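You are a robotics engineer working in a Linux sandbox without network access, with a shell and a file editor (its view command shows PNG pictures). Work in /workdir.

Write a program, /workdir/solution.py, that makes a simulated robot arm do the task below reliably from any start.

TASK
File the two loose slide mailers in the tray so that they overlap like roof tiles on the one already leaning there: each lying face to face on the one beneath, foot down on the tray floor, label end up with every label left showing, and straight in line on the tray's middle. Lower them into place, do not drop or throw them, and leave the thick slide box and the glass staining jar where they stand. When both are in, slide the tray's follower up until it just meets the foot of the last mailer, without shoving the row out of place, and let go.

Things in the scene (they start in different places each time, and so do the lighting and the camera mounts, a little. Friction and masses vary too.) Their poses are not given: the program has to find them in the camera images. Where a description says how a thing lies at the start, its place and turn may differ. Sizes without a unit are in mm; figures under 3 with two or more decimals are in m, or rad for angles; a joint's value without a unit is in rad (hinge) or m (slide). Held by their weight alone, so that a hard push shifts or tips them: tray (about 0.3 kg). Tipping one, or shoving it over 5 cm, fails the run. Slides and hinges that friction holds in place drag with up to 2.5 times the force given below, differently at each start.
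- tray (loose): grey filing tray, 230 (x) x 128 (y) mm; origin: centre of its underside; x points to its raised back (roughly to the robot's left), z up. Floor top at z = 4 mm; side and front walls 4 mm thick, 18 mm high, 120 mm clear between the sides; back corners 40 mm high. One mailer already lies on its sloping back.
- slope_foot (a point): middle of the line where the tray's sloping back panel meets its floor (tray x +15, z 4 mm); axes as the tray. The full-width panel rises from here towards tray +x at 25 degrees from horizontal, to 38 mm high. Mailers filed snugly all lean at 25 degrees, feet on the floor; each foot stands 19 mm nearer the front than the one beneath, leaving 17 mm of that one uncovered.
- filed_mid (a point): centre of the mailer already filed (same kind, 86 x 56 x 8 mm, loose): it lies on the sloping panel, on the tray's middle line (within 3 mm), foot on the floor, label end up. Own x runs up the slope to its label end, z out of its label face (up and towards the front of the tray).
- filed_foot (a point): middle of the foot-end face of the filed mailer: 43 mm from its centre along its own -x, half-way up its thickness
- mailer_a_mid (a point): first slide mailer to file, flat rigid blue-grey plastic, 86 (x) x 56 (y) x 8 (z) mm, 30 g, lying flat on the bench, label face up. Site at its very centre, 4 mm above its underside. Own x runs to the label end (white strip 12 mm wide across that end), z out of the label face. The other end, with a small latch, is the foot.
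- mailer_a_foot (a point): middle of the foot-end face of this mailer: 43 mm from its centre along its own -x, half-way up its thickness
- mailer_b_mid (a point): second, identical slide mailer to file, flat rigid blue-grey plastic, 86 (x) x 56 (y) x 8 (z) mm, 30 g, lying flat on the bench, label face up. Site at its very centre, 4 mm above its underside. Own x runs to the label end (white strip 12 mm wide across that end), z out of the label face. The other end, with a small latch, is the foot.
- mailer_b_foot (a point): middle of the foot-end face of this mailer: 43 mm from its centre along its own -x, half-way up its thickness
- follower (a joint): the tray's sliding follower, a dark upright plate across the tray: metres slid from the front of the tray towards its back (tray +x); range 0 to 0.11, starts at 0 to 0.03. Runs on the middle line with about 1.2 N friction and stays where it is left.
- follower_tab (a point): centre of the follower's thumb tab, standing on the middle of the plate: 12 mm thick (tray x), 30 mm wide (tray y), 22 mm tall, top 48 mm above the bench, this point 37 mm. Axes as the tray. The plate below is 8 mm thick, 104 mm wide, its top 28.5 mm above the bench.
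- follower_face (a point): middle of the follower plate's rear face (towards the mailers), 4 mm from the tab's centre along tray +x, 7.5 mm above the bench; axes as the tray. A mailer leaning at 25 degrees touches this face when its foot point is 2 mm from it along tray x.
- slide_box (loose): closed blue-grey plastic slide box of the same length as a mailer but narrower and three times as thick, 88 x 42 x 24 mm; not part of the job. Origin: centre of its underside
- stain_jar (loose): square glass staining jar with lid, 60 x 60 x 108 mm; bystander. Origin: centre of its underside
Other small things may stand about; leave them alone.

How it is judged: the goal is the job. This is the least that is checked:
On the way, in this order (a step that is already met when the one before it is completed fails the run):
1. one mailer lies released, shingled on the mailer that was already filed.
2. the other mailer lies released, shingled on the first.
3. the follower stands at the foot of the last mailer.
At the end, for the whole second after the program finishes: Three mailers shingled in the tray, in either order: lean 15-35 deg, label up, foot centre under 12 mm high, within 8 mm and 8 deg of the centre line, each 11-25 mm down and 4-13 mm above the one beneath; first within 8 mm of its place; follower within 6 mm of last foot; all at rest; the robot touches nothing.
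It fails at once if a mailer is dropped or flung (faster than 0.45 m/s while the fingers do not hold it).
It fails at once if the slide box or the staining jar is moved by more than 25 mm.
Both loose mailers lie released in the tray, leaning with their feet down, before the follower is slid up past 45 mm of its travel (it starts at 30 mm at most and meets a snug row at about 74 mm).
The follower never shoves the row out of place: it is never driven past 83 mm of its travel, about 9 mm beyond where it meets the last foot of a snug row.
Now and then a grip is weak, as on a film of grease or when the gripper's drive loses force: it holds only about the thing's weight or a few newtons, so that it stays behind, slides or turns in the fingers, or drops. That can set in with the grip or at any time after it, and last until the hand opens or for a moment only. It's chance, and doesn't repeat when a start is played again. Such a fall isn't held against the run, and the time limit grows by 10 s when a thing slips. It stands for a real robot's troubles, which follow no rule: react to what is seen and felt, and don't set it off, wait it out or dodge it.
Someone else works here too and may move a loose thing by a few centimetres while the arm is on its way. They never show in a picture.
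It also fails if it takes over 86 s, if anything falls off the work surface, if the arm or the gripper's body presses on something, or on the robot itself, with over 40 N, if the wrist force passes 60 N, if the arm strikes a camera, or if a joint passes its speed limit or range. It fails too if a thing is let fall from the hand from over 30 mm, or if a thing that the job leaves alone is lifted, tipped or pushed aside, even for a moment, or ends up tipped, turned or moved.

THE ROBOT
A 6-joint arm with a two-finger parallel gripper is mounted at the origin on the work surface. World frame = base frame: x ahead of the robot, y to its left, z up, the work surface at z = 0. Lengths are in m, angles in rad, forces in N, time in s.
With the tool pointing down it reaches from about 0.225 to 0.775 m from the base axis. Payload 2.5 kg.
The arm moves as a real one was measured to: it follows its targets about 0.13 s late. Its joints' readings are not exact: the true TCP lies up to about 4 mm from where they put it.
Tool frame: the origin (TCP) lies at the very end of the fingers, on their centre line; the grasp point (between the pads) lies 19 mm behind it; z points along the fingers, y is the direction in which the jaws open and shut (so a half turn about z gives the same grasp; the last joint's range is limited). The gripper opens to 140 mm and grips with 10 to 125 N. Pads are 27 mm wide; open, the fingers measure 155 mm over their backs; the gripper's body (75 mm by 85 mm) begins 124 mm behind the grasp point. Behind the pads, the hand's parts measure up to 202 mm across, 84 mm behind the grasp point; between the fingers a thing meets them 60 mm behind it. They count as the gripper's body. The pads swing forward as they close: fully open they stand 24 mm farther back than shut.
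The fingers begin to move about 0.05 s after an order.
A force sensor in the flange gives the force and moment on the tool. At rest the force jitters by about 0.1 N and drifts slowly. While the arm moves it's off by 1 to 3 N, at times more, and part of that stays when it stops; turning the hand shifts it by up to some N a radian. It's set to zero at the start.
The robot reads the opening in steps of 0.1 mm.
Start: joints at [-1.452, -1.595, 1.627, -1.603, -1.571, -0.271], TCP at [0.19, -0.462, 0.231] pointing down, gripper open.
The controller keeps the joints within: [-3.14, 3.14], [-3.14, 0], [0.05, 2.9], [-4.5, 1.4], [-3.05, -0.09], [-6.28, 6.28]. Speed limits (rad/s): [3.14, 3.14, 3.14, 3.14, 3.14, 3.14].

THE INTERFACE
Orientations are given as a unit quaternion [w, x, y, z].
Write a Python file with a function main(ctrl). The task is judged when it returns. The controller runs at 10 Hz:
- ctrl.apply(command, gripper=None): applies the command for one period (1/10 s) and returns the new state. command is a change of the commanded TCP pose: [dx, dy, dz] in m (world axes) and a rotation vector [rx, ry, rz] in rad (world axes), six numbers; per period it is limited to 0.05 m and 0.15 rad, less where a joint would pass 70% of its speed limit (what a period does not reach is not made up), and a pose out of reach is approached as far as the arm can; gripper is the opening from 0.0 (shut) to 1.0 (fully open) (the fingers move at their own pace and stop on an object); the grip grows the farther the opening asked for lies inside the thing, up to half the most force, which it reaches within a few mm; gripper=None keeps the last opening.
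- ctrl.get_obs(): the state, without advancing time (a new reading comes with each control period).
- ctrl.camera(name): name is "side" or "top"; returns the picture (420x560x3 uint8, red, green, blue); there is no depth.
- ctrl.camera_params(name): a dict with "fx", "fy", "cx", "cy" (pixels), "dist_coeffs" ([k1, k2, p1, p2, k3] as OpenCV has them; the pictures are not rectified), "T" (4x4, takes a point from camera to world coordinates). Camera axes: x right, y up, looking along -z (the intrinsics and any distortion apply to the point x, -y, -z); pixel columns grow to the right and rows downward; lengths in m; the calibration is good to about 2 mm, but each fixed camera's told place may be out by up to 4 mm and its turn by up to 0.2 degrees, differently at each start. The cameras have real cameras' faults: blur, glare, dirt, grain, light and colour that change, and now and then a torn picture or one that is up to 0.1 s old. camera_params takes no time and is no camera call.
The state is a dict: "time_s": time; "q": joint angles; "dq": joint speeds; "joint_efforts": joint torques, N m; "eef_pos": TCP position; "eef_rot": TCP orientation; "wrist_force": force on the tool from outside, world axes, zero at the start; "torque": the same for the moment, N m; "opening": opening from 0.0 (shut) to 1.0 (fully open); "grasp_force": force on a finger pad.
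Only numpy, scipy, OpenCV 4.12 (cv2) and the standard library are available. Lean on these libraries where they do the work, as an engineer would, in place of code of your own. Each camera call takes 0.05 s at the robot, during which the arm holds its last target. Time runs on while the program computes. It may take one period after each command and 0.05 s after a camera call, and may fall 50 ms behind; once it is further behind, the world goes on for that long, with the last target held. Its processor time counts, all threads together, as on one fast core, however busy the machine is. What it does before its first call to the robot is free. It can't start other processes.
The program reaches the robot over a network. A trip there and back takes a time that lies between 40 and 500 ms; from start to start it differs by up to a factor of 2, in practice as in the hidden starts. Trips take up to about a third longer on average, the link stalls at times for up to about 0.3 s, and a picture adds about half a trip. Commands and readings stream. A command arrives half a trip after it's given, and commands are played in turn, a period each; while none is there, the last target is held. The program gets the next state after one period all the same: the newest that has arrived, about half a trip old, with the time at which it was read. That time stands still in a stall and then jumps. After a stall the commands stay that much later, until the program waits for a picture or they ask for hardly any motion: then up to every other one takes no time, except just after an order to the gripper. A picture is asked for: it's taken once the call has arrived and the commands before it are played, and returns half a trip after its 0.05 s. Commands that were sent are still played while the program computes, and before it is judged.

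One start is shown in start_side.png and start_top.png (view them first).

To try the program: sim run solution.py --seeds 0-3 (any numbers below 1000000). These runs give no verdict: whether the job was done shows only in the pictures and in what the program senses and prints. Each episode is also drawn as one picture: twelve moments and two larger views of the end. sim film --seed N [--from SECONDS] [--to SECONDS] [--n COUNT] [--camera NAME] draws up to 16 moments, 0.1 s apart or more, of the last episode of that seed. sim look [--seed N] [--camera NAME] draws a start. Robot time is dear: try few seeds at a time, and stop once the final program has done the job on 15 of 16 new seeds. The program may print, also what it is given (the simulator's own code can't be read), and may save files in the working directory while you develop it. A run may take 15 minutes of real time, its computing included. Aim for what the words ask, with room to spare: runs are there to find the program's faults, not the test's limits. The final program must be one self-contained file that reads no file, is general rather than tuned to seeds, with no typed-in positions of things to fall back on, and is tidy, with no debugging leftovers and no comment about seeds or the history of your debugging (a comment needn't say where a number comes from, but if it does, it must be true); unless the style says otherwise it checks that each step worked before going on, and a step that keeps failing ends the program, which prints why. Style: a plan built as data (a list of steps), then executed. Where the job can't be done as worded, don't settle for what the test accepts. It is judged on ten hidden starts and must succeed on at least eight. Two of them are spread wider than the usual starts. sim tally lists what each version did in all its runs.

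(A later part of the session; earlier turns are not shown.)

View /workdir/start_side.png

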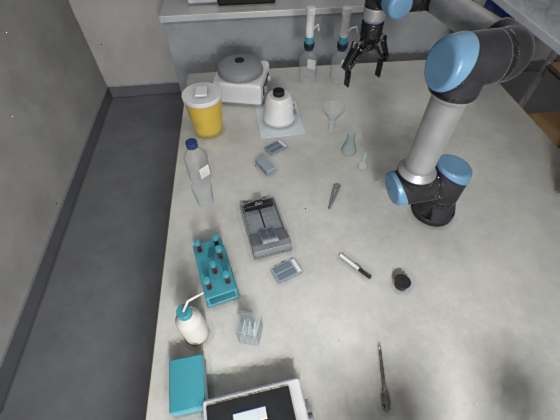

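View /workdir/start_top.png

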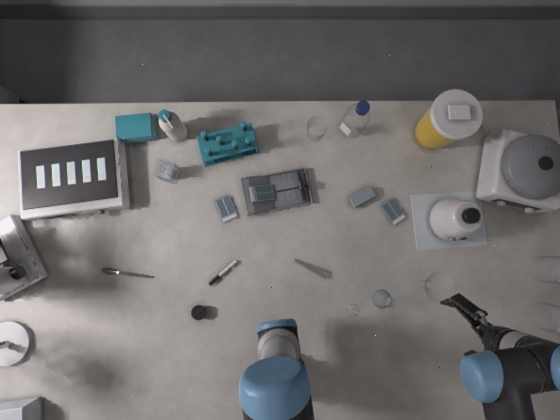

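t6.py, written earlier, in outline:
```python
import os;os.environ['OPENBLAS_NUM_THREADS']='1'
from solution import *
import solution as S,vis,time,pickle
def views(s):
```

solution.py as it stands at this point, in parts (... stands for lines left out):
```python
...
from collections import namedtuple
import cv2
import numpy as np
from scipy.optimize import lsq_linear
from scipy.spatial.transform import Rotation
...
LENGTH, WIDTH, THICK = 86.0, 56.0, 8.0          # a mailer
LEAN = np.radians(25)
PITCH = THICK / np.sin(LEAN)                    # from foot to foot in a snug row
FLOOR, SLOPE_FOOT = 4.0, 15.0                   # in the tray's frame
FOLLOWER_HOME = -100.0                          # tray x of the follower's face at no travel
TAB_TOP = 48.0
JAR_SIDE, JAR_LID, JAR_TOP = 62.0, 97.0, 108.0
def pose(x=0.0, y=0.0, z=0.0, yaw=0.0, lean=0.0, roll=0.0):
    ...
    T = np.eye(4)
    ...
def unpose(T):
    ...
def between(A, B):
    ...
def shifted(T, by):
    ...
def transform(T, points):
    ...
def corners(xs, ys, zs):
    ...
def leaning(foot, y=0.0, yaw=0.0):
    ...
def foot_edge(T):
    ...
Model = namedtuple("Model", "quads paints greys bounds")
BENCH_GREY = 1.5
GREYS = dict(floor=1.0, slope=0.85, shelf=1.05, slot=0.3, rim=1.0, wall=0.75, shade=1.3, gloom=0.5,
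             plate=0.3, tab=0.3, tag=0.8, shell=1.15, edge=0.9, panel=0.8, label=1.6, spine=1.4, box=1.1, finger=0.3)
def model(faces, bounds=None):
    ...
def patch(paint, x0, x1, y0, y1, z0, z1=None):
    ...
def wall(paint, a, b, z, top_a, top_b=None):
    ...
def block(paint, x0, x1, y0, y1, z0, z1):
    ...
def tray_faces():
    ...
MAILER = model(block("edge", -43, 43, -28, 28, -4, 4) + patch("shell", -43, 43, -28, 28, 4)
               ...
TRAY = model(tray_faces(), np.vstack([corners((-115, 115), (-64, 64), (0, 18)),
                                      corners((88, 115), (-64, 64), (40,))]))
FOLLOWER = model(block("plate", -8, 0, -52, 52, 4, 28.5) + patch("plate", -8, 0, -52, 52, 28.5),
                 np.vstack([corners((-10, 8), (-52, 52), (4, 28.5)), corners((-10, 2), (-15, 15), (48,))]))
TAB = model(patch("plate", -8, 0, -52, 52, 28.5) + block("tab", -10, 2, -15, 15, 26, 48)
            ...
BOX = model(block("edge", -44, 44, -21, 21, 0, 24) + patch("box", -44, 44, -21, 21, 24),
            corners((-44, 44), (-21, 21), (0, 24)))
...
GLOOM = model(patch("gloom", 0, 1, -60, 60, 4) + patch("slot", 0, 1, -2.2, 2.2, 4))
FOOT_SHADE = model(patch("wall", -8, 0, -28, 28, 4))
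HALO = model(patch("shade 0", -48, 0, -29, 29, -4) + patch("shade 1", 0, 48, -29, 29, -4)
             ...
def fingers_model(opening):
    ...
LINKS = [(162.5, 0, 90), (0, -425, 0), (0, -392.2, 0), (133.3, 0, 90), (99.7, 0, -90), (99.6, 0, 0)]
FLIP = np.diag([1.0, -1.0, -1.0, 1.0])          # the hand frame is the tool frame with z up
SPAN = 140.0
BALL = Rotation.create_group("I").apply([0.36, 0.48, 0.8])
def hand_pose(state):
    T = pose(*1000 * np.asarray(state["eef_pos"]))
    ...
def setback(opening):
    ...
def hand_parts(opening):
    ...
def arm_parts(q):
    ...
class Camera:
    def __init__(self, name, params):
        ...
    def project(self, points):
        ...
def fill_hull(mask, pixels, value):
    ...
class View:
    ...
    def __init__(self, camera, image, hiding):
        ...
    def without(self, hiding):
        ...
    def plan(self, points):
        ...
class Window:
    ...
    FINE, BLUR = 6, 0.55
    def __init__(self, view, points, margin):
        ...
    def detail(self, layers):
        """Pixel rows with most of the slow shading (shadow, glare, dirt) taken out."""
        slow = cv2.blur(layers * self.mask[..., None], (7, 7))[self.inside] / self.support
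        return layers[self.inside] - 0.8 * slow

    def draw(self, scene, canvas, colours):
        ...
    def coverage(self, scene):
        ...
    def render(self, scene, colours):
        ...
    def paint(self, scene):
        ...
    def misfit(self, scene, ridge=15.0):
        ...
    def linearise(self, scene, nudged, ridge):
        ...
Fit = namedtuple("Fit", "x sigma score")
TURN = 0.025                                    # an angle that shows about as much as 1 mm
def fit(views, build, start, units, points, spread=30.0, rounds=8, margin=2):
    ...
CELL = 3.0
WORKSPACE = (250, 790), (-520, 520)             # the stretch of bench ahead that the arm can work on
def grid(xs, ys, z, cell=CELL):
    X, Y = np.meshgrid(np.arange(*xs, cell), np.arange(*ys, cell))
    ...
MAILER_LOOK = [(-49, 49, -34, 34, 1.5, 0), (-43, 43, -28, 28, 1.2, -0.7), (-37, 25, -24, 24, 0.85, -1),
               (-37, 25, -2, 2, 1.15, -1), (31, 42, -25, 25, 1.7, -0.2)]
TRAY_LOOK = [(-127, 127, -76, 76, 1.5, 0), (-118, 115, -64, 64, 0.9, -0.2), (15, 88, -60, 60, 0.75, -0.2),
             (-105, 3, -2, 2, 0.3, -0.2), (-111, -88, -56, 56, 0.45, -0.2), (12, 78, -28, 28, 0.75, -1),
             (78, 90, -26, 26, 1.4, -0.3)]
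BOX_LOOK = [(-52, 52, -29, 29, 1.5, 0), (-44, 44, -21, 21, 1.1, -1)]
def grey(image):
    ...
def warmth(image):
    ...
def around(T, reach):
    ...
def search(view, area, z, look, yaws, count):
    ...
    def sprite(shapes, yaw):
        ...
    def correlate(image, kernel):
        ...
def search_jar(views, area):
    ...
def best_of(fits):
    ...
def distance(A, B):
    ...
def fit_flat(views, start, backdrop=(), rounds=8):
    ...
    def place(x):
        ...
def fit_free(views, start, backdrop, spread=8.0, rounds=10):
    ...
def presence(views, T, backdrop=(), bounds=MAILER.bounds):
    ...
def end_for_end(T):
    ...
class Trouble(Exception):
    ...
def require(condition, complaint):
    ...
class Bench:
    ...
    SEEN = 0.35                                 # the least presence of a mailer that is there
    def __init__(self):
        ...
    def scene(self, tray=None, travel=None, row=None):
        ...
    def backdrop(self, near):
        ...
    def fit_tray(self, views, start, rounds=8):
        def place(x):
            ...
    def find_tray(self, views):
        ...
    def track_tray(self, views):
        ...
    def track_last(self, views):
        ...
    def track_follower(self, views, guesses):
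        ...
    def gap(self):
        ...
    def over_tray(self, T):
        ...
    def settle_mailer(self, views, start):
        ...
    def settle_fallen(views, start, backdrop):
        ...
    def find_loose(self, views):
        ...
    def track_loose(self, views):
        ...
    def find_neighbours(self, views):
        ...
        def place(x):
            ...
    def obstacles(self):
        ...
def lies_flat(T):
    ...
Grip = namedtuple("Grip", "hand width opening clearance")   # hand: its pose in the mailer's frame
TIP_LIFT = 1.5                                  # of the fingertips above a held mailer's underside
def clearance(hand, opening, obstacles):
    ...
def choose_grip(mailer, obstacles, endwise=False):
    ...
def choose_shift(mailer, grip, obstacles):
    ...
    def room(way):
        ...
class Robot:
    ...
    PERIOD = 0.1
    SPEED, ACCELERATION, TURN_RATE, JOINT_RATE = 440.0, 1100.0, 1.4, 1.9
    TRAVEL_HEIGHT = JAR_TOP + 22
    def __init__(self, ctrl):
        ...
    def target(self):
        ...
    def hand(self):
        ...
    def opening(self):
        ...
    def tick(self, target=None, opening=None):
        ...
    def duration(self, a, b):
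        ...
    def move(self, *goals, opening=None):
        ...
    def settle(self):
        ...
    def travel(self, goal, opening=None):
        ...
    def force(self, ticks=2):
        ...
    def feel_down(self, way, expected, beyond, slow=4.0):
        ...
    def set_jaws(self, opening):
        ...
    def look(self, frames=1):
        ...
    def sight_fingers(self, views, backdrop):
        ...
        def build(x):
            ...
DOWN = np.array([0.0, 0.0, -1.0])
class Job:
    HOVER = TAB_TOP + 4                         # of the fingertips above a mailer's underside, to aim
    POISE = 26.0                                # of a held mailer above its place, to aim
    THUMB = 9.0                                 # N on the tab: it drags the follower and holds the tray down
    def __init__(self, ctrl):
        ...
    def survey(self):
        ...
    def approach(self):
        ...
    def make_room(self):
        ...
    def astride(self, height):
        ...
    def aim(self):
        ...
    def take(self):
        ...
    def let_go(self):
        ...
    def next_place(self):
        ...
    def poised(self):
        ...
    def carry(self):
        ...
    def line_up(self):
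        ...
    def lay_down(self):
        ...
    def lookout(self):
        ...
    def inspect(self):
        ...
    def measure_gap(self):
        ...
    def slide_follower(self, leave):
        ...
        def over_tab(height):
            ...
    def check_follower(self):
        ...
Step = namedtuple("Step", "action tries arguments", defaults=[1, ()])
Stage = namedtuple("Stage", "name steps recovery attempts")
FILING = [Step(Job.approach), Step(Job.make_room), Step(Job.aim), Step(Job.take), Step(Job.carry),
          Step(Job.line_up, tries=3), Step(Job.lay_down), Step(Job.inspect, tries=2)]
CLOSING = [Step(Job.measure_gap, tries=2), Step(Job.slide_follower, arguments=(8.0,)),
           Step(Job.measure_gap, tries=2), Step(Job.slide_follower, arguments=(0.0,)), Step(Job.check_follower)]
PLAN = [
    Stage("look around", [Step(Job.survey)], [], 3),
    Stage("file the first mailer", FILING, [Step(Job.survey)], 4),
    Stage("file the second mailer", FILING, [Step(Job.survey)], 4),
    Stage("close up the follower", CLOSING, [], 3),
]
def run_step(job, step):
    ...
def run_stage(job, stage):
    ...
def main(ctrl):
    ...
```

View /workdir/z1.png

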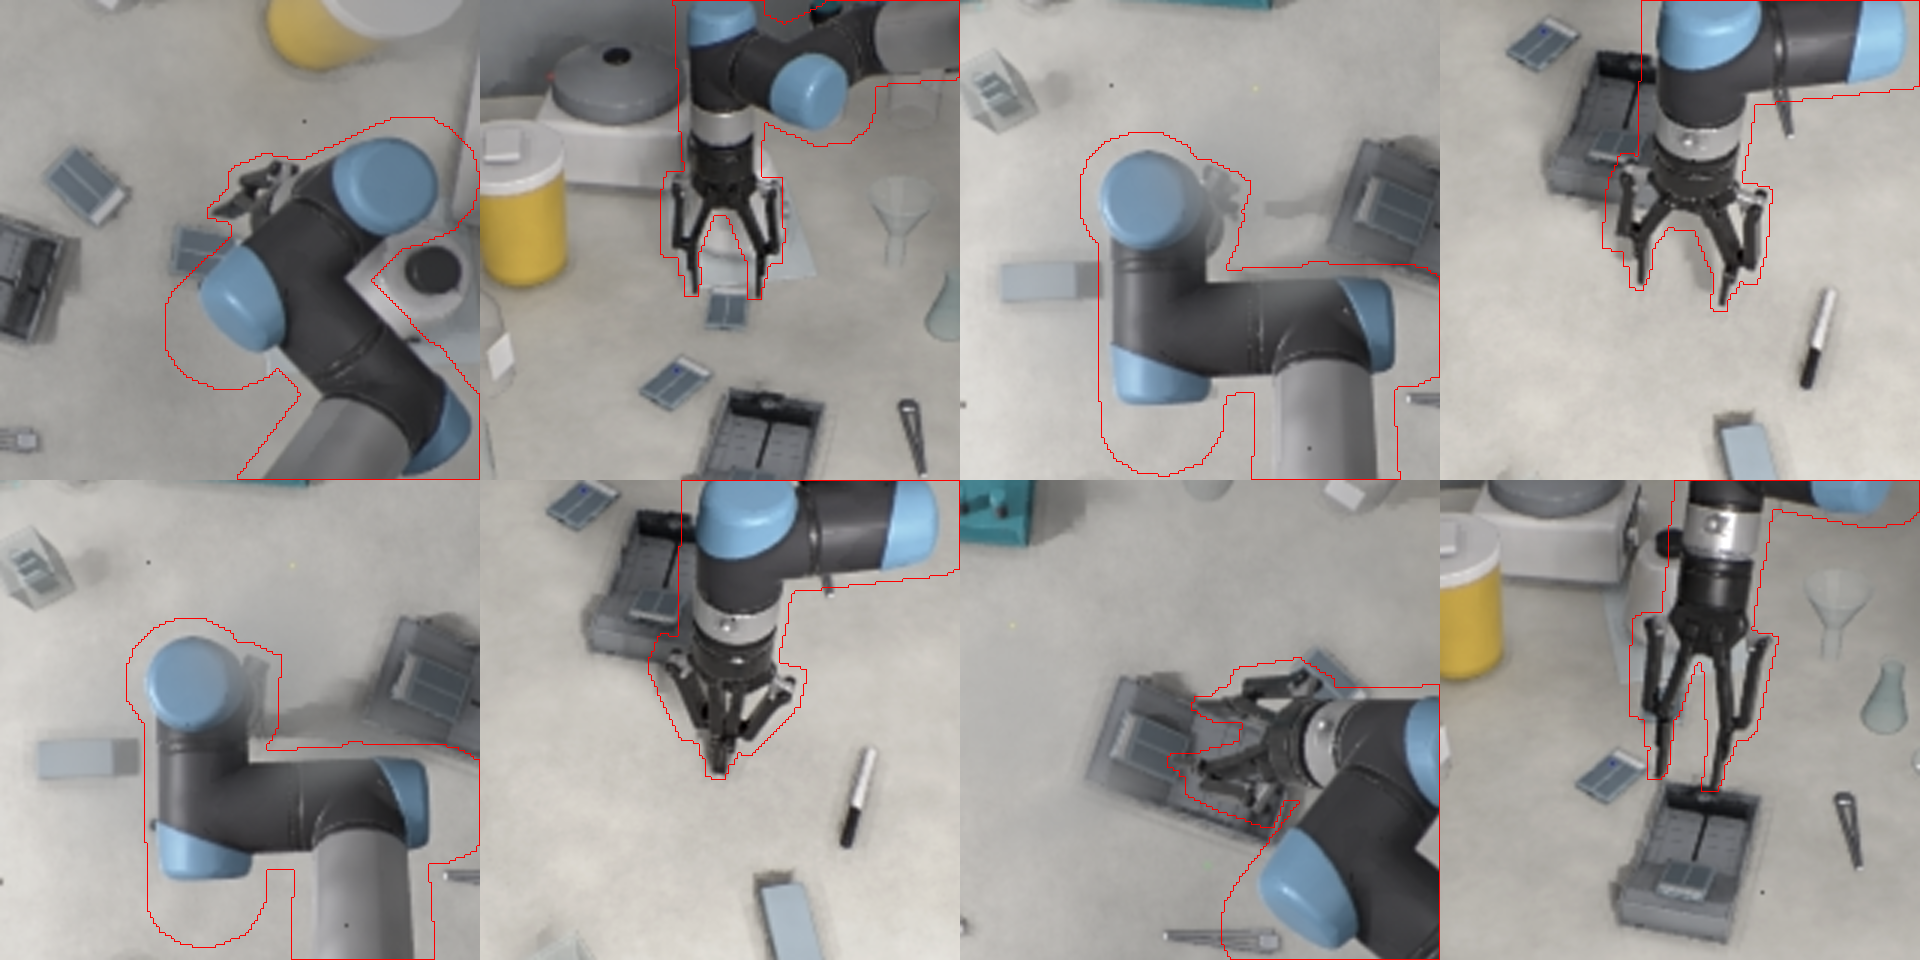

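```bash
cd /workdir; sed -i 's/(7, 7))\[self.inside\] \/ self.support/(7, 7)).reshape(layers.shape)[self.inside] \/ self.support/' solution.py; python3 t6.py
```

View /workdir/z1.png

```text
0 foot [14.1   1.21] [14.67  1.62] fol 20.0 t 0.70 0.37 cands [ 0.81  0.82 -0.01  0.12  0.19 -1.11]
     [ 534.85 -408.63   -1.77] flip 0.81 0.49 [-0.88 -2.23  0.  ] jar [ 602.35 -568.63] 0.06 clear 91.5 t 0.24
     [ 618.46 -266.4    -2.35] flip 0.80 0.49 [ 0.2  -1.17  0.  ] jar [ 508.46 -216.4 ] 0.07 clear 25.9 t 0.17
1 foot [15.33 -0.  ] [15.22 -0.66] fol 13.9 t 0.59 0.30 cands [ 0.59  0.69 -0.24  0.26  0.27  0.19]
     [ 596.61 -353.87   -1.67] flip 0.68 0.47 [1.   1.57 0.01] jar [ 544.11 -448.87] 0.09 clear 204.8 t 0.23
     [548.2  363.11  -2.26] flip 0.59 0.32 [-0.54  1.78  0.01] jar [688.2  398.11] 0.13 clear 61.4 t 0.25
2 foot [16.    0.52] [16.48  0.57] fol 3.1 t 0.72 0.30 cands [0.76 0.73 0.35 0.13 0.01 0.54]
     [ 571.72 -363.53   -0.41] flip 0.75 0.55 [-1.75 -2.63 -0.  ] jar [ 514.22 -516.03] 0.10 clear 112.7 t 0.25
     [ 445.73 -264.55    1.09] flip 0.70 0.55 [-1.65 -2.31  0.01] jar [ 588.23 -154.55] 0.07 clear 65.4 t 0.25
3 foot [15.57 -0.11] [15.48 -0.61] fol 3.7 t 0.62 0.31 cands [ 0.7   0.66  0.11  0.21 -0.65  0.27]
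     [ 511.37 -368.1     0.27] flip 0.69 0.44 [0.6  1.93 0.  ] jar [ 486.37 -265.6 ] 0.12 clear 1.0 t 0.21
     [538.7  338.38   2.03] flip 0.64 0.40 [-0.68  0.13 -0.01] jar [628.7  250.88] 0.07 clear 278.8 t 0.21
4 foot [22.48 -0.85] [22.68 -1.06] fol 13.7 t 0.61 0.34 cands [0.78 0.75 0.02 0.12 0.22 0.26]
     [ 423.15 -284.52   -1.93] flip 0.77 0.53 [-2.97 -1.6  -0.  ] jar [ 275.65 -402.02] 0.06 clear 268.0 t 0.20
     [460.03 278.28  -1.99] flip 0.73 0.42 [ 0.61 -0.46 -0.  ] jar [515.03 208.28] 0.09 clear 65.9 t 0.13
5 foot [14.52 -1.21] [15.37 -1.26] fol 1.4 t 0.76 0.33 cands [ 0.76  0.6   0.24 -0.01  0.06  0.51]
     [ 545.28 -258.6     0.54] flip 0.73 0.63 [-2.01 -1.41 -0.  ] jar [ 657.78 -348.6 ] 0.12 clear 35.6 t 0.22
     [482.26 390.56   2.3 ] flip 0.60 0.46 [ 0.91 -0.83 -0.01] jar [597.26 550.56] 0.17 clear 73.4 t 0.19
6 foot [15.98  0.55] [16.14  0.61] fol 10.4 t 0.67 0.32 cands [ 0.71  0.73 -0.03  0.15  0.21  0.31]
     [ 497.25 -264.12   -2.37] flip 0.72 0.48 [ 1.31 -0.81  0.01] jar [ 369.75 -136.62] 0.09 clear 18.0 t 0.15
     [ 501.97 -371.58    0.61] flip 0.70 0.50 [ 0.64 -2.09  0.01] jar [ 489.47 -526.58] 0.09 clear 12.4 t 0.24
7 foot [14.6   1.79] [14.91  2.29] fol 22.5 t 0.63 0.29 cands [ 0.77  0.74  0.01  0.24 -1.88  0.21]
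     [ 577.07 -305.53   -0.98] flip 0.76 0.51 [-0.29  1.66  0.  ] jar [ 489.57 -355.53] 0.07 clear 21.9 t 0.24
     [559.79 278.66  -2.16] flip 0.73 0.50 [ 0.6  -0.17 -0.  ] jar [622.29 383.66] 0.33 clear 66.8 t 0.24
8 foot [13.86 -0.62] [14.55 -0.91] fol 11.3 t 0.66 0.34 cands [0.82 0.63 0.09 0.31 0.28 0.82]
     [ 597.77 -386.48   -0.2 ] flip 0.81 0.62 [-0.53  0.15  0.  ] jar [ 482.77 -523.98] 0.16 clear 59.5 t 0.24
     [385.78 252.97  -2.69] flip 0.62 0.41 [ 1.57 -0.08 -0.01] jar [250.78 307.97] 0.17 clear 38.5 t 0.22
9 foot [14.58  2.53] [15.1  2.4] fol 27.0 t 0.56 0.31 cands [ 0.71  0.65 -0.09  0.48 -1.03  0.15]
     [ 539.24 -215.71    1.2 ] flip 0.69 0.50 [-2.09 -3.1  -0.01] jar [ 459.24 -375.71] 0.07 clear 115.6 t 0.13
     [ 476.04 -379.69   -1.21] flip 0.64 0.34 [-3.14 -3.56 -0.01] jar [ 523.54 -522.19] 0.10 clear 91.5 t 0.24
10 foot [14.75 -2.79] [15.33 -2.58] fol 24.3 t 0.60 0.30 cands [ 0.7   0.71 -1.11  0.01  0.11 -1.35]
     [443.28 293.17  -2.76] flip 0.69 0.40 [ 1.34  0.87 -0.01] jar [340.78 363.17] 0.07 clear 161.0 t 0.18
     [ 595.13 -225.84    2.76] flip 0.69 0.47 [-1.23 -1.12 -0.01] jar [ 467.63 -225.84] 0.12 clear 109.2 t 0.20
11 foot [14.58  1.91] [15.06  2.08] fol 2.5 t 0.58 0.26 cands [0.85 0.8  0.04 0.85 0.15 0.8 ]
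     [ 552.58 -396.82   -1.64] flip 0.85 0.66 [0.2  0.79 0.01] jar [ 507.58 -529.32] 0.09 clear 82.6 t 0.18
     [ 375.58 -443.24   -2.42] flip 0.79 0.53 [ 0.57  1.09 -0.01] jar [ 498.08 -563.24] 0.14 clear 49.6 t 0.25
12 foot [14.57 -0.98] [15.23 -1.42] fol 2.4 t 0.67 0.29 cands [ 0.59  0.78 -0.02  0.19  0.07 -0.93]
     [ 421.19 -255.73    3.12] flip 0.77 0.43 [-2.55  1.96 -0.01] jar [ 338.69 -208.23] 0.10 clear 242.7 t 0.22
     [469.86 404.44  -2.17] flip 0.58 0.25 [ 0.84  0.2  -0.  ] jar [599.86 554.44] 0.19 clear 74.0 t 0.25
13 foot [14.92  1.99] [15.68  2.26] fol -0.8 t 0.64 0.32 cands [0.84 0.81 0.02 0.44 0.16 0.84]
     [ 635.39 -336.47   -1.73] flip 0.83 0.63 [-0.09 -0.65  0.  ] jar [ 752.89 -476.47] 0.14 clear 71.8 t 0.14
     [ 404.16 -338.39   -1.41] flip 0.80 0.61 [-0.43  0.97 -0.01] jar [ 269.16 -238.39] 0.10 clear 138.7 t 0.17
14 foot [14.54  1.33] [15.24  0.56] fol 20.3 t 0.56 0.31 cands [ 0.75  0.78  0.34 -0.    0.12  0.53]
     [563.61 274.34   0.53] flip 0.76 0.61 [ 0.87  0.22 -0.  ] jar [658.61 349.34] 0.23 clear 65.0 t 0.23
     [ 676.68 -219.89   -0.09] flip 0.75 0.61 [ 0.46 -1.29 -0.01] jar [ 741.68 -354.89] 0.16 clear 46.5 t 0.24
15 foot [15.26 -1.63] [15.59 -2.28] fol 11.4 t 0.70 0.31 cands [0.77 0.81 0.02 0.25 0.25 0.18]
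     [ 579.22 -257.93   -2.13] flip 0.80 0.55 [-0.01 -0.37  0.  ] jar [ 726.72 -332.93] 0.07 clear 117.6 t 0.17
     [433.77 440.71  -1.49] flip 0.77 0.53 [-2.07  0.37  0.  ] jar [538.77 575.71] 0.12 clear 290.4 t 0.25
16 foot [14.84 -1.61] [15.05 -2.46] fol 23.6 t 0.57 0.28 cands [ 0.81  0.62  0.02  0.28  0.21 -1.02]
     [ 393.64 -342.92   -3.06] flip 0.80 0.51 [-1.51  0.97  0.01] jar [ 278.64 -242.92] 0.11 clear 273.1 t 0.21
     [414.21 356.66   1.91] flip 0.62 0.34 [ 0.53 -0.05 -0.02] jar [254.21 309.16] 0.06 clear 198.9 t 0.20
17 foot [13.92 -0.9 ] [14.44 -1.  ] fol 16.1 t 0.50 0.23 cands [ 0.8   0.82 -0.01  0.22  0.11  0.35]
     [ 521.3  -351.41   -1.55] flip 0.81 0.58 [0.27 1.63 0.  ] jar [ 513.8  -348.91] 0.08 clear 156.2 t 0.24
     [476.99 158.57  -1.05] flip 0.79 0.55 [ 0.71 -0.69  0.  ] jar [634.49  93.57] 0.07 clear 149.3 t 0.13
18 foot [13.83 -0.07] [14.56 -0.09] fol 16.5 t 0.61 0.26 cands [ 0.68  0.73  0.01  0.49 -1.12 -0.77]
     [ 607.87 -237.95    1.1 ] flip 0.68 0.58 [-0.64 -1.23 -0.  ] jar [ 492.87 -155.45] 0.08 clear 78.5 t 0.20
     [564.05 389.14  -1.61] flip 0.68 0.49 [-0.24  1.24  0.  ] jar [691.55 334.14] 0.20 clear 18.7 t 0.18
19 foot [14.72  0.33] [14.8  0.7] fol 14.8 t 0.58 0.27 cands [ 0.76  0.75 -0.02  0.15  0.17  0.76]
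     [554.25 355.49  -1.4 ] flip 0.76 0.42 [-0.18 -0.08 -0.  ] jar [674.25 342.99] 0.28 clear 7.7 t 0.24
     [ 516.05 -267.26   -1.07] flip 0.75 0.42 [0.08 2.25 0.  ] jar [ 453.55 -369.76] 0.06 clear 15.2 t 0.23
```

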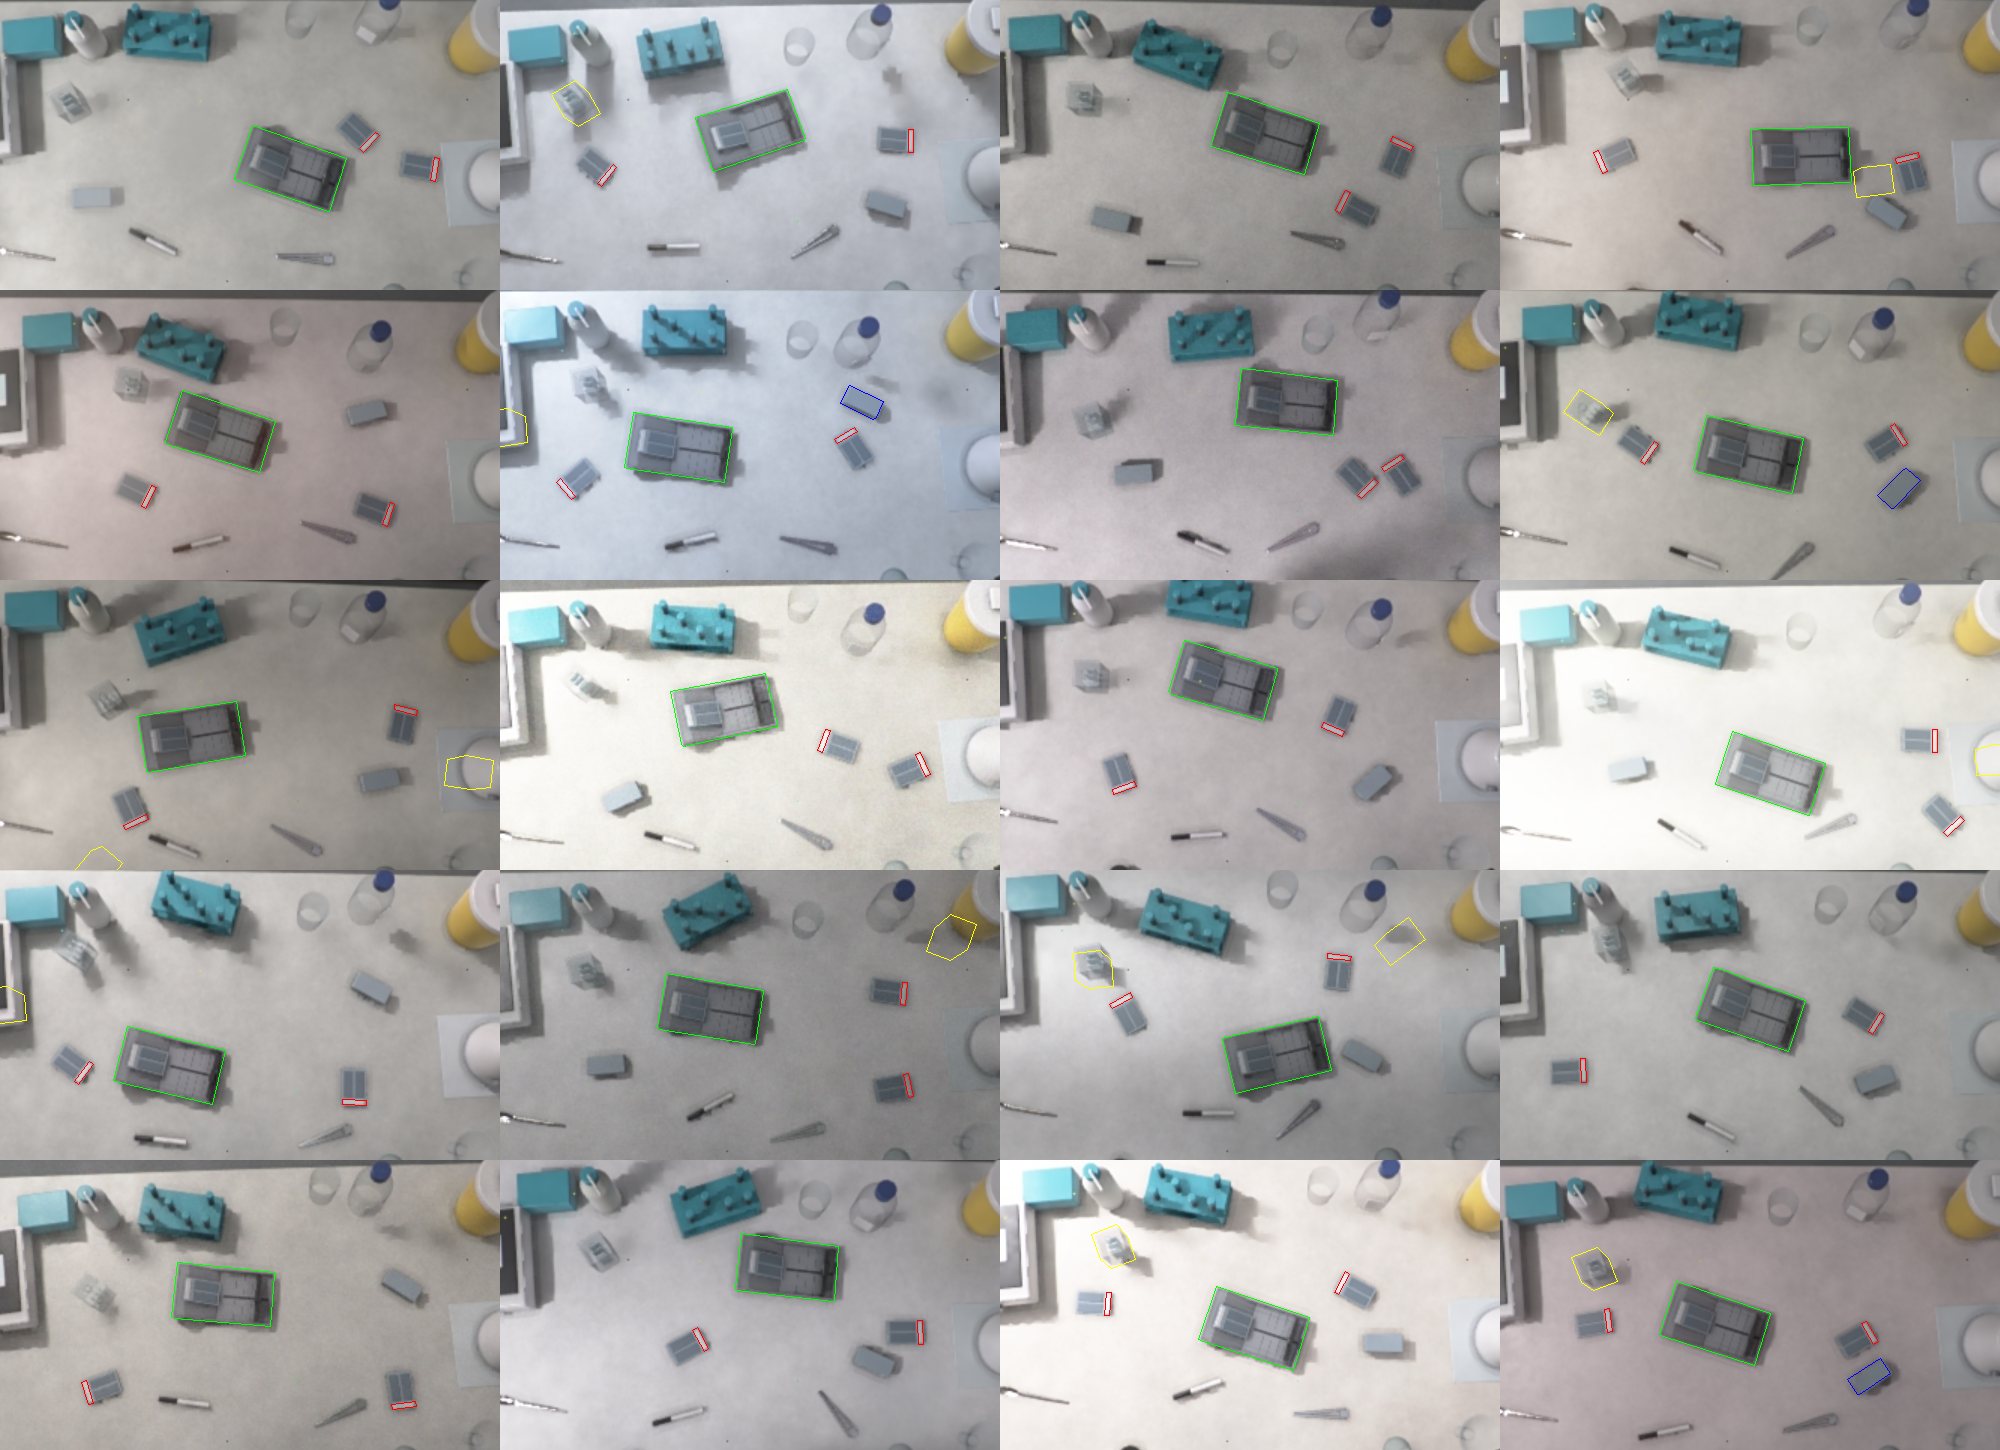

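```bash
cd /workdir; cat > t7.py <<'E'
from t6 import *
J={0:(677,405),1:(688,398),7:(622,384),14:(659,349),18:(691,334),19:(674,343),3:(717,305)}
B={}
for s in range(20):
    V=views(s);b=Bench();b.find_tray(V);b.track_tray(V);b.find_loose(V)
    known = [transform(b.tray, TRAY.bounds * 1.05)] + [transform(T, MAILER.bounds * 1.1) for T in b.loose]
    W=[v.without(known) for v in V];pl=lambda x:pose(x[0],x[1],0,x[2])
    C=search(W[0],WORKSPACE,20,BOX_LOOK,np.radians(np.arange(0,180,15)),3)
    F=[fit(W,lambda x:[(BOX,pl(x))],c,(1,1,TURN),transform(pl(c),BOX.bounds)) for c in C]
    print(s,*[(c.round(0),f.x.round(0),round(float(f.score),2)) for c,f in zip(C,F)])
    B[s]=[v.without([transform(pl(best_of(F).x),BOX.bounds*1.15)]) for v in W]
    if s==4:
        for v in V:
            for dx in(-4,0,4,8,12):
                f=b.fit_tray([v],unpose(b.tray@pose(dx))[[0,1,3]],12) if not b.row.__setitem__(0,leaning(15)) else 0;print('   ',dx,between(b.tray,f.x)[:2,3],f.score)
pickle.dump(B,open('data/jarviews.pkl','wb'))
for lid in(88,92,95,98,101,104):
  S.JAR_LID=lid;o=[]
  for side in(56,58,60,62,64):
    S.JAR_SIDE=side;o.append(np.mean([search_jar(B[s],around(pose(*c),80))[1] for s,c in J.items()]))
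  print(lid,np.array(o))
E
python3 t7.py
```

```text
0 (array([685., 404.,   1.]), array([682., 403.,   1.]), 0.05) (array([ 322., -160.,    2.]), array([ 314., -157.,    2.]), 0.18) (array([463., 359.,   2.]), array([464., 358.,   2.]), 0.43)
1 (array([ 442., -316.,    1.]), array([ 440., -319.,    1.]), 0.48) (array([706., 410.,   1.]), array([706., 406.,   1.]), 0.06) (array([787., 230.,   0.]), array([796., 231.,   0.]), 0.24)
2 (array([412., 317.,   1.]), array([412., 311.,   1.]), 0.42) (array([406., 284.,   1.]), array([407., 290.,   1.]), 0.41) (array([694., 383.,   1.]), array([695., 384.,   1.]), 0.06)
3 (array([520., 362.,   1.]), array([526., 367.,   1.]), 0.21) (array([550., 305.,   1.]), array([551., 304.,   1.]), 0.22) (array([ 352., -148.,    2.]), array([ 341., -150.,    2.]), 0.33)
4 (array([715., 293.,   1.]), array([718., 293.,   1.]), 0.05) (array([787.,  95.,   3.]), array([788.,  97.,   3.]), 0.23) (array([751., 131.,   1.]), array([756., 134.,   1.]), 0.34)
    -4 [-2.12  0.21] 0.5981202049740028
    0 [4.31 0.17] 0.6898198294269775
    4 [4.67 0.16] 0.7194831789746168
    8 [5.44 0.13] 0.7216062592575011
    12 [5.39 0.13] 0.724804952566642
    -4 [ 0.88 -0.2 ] 0.7530476670033214
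    0 [ 0.86 -0.22] 0.7494377778655716
    4 [ 1.23 -0.19] 0.7070759505287496
    8 [ 8.74 -0.19] 0.660764662875031
    12 [ 9.24 -0.23] 0.6726915490322465
5 (array([694., 356.,   1.]), array([686., 348.,   1.]), 0.16) (array([ 649., -280.,    1.]), array([ 655., -280.,    1.]), 0.74) (array([ 313., -163.,    1.]), array([ 309., -155.,    1.]), 0.27)
6 (array([787., 134.,   2.]), array([795., 133.,   2.]), 0.36) (array([625., 341.,   1.]), array([625., 339.,   0.]), 0.14) (array([505., 254.,   2.]), array([505., 255.,   2.]), 0.2)
7 (array([ 307., -106.,    2.]), array([ 296., -108.,    2.]), 0.41) (array([625., 347.,   2.]), array([625., 343.,   2.]), 0.19) (array([ 265., -502.,    1.]), array([ 261., -504.,    1.]), 0.12)
8 (array([ 463., -331.,    2.]), array([ 463., -327.,    2.]), 0.41) (array([751., 188.,   2.]), array([755., 189.,   2.]), 0.28) (array([ 310., -154.,    1.]), array([ 316., -151.,    1.]), 0.14)
9 (array([ 322., -148.,    1.]), array([ 317., -142.,    1.]), 0.18) (array([697., 383.,   1.]), array([688., 379.,   1.]), 0.11) (array([787.,  71.,   2.]), array([792.,  69.,   1.]), 0.2)
10 (array([ 325., -109.,    1.]), array([ 318., -105.,    1.]), 0.18) (array([670., 356.,   0.]), array([671., 352.,   0.]), 0.1) (array([ 259., -496.,    1.]), array([ 258., -500.,    0.]), 0.12)
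11 (array([757., 110.,   1.]), array([762., 111.,   1.]), 0.38) (array([787., 221.,   1.]), array([791., 214.,   1.]), 0.25) (array([772., 161.,   1.]), array([776., 163.,   1.]), 0.31)
12 (array([ 310., -211.,    2.]), array([ 299., -209.,    2.]), 0.27) (array([694., 371.,   1.]), array([692., 369.,   1.]), 0.24) (array([ 259., -499.,    1.]), array([ 260., -500.,    0.]), 0.07)
13 (array([682., 374.,   1.]), array([675., 370.,   1.]), 0.17) (array([457., 320.,   2.]), array([460., 325.,   2.]), 0.23) (array([ 304., -136.,    2.]), array([ 293., -130.,    2.]), 0.3)
14 (array([736.,  98.,   1.]), array([733.,  98.,   1.]), 0.34) (array([ 475., -274.,    1.]), array([ 477., -275.,    1.]), 0.61) (array([679., 350.,   1.]), array([672., 345.,   1.]), 0.14)
15 (array([736., 338.,   1.]), array([737., 332.,   0.]), 0.16) (array([ 424., -280.,    2.]), array([ 426., -281.,    2.]), 0.41) (array([ 262., -499.,    1.]), array([ 258., -501.,    1.]), 0.14)
16 (array([ 346., -220.,    2.]), array([ 336., -219.,    2.]), 0.34) (array([ 637., -349.,    1.]), array([ 641., -356.,    1.]), 0.76) (array([781., 110.,   1.]), array([784., 110.,   1.]), 0.21)
17 (array([700., 362.,   1.]), array([697., 361.,   1.]), 0.18) (array([766., 137.,   2.]), array([771., 140.,   2.]), 0.32) (array([778., 167.,   0.]), array([785., 170.,   0.]), 0.19)
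18 (array([ 316., -178.,    2.]), array([ 315., -174.,    2.]), 0.08) (array([691., 329.,   1.]), array([683., 320.,   1.]), 0.16) (array([781., 116.,   1.]), array([783., 118.,   1.]), 0.19)
19 (array([685., 341.,   1.]), array([685., 340.,   0.]), 0.16) (array([ 322., -178.,    2.]), array([ 312., -174.,    2.]), 0.28) (array([ 265., -499.,    1.]), array([ 265., -500.,    0.]), 0.07)
88 [0.24 0.25 0.25 0.25 0.24]
92 [0.23 0.24 0.24 0.24 0.22]
95 [0.22 0.23 0.23 0.23 0.21]
98 [0.2  0.21 0.22 0.21 0.2 ]
101 [0.18 0.19 0.2  0.2  0.19]
104 [0.17 0.17 0.18 0.18 0.18]
```

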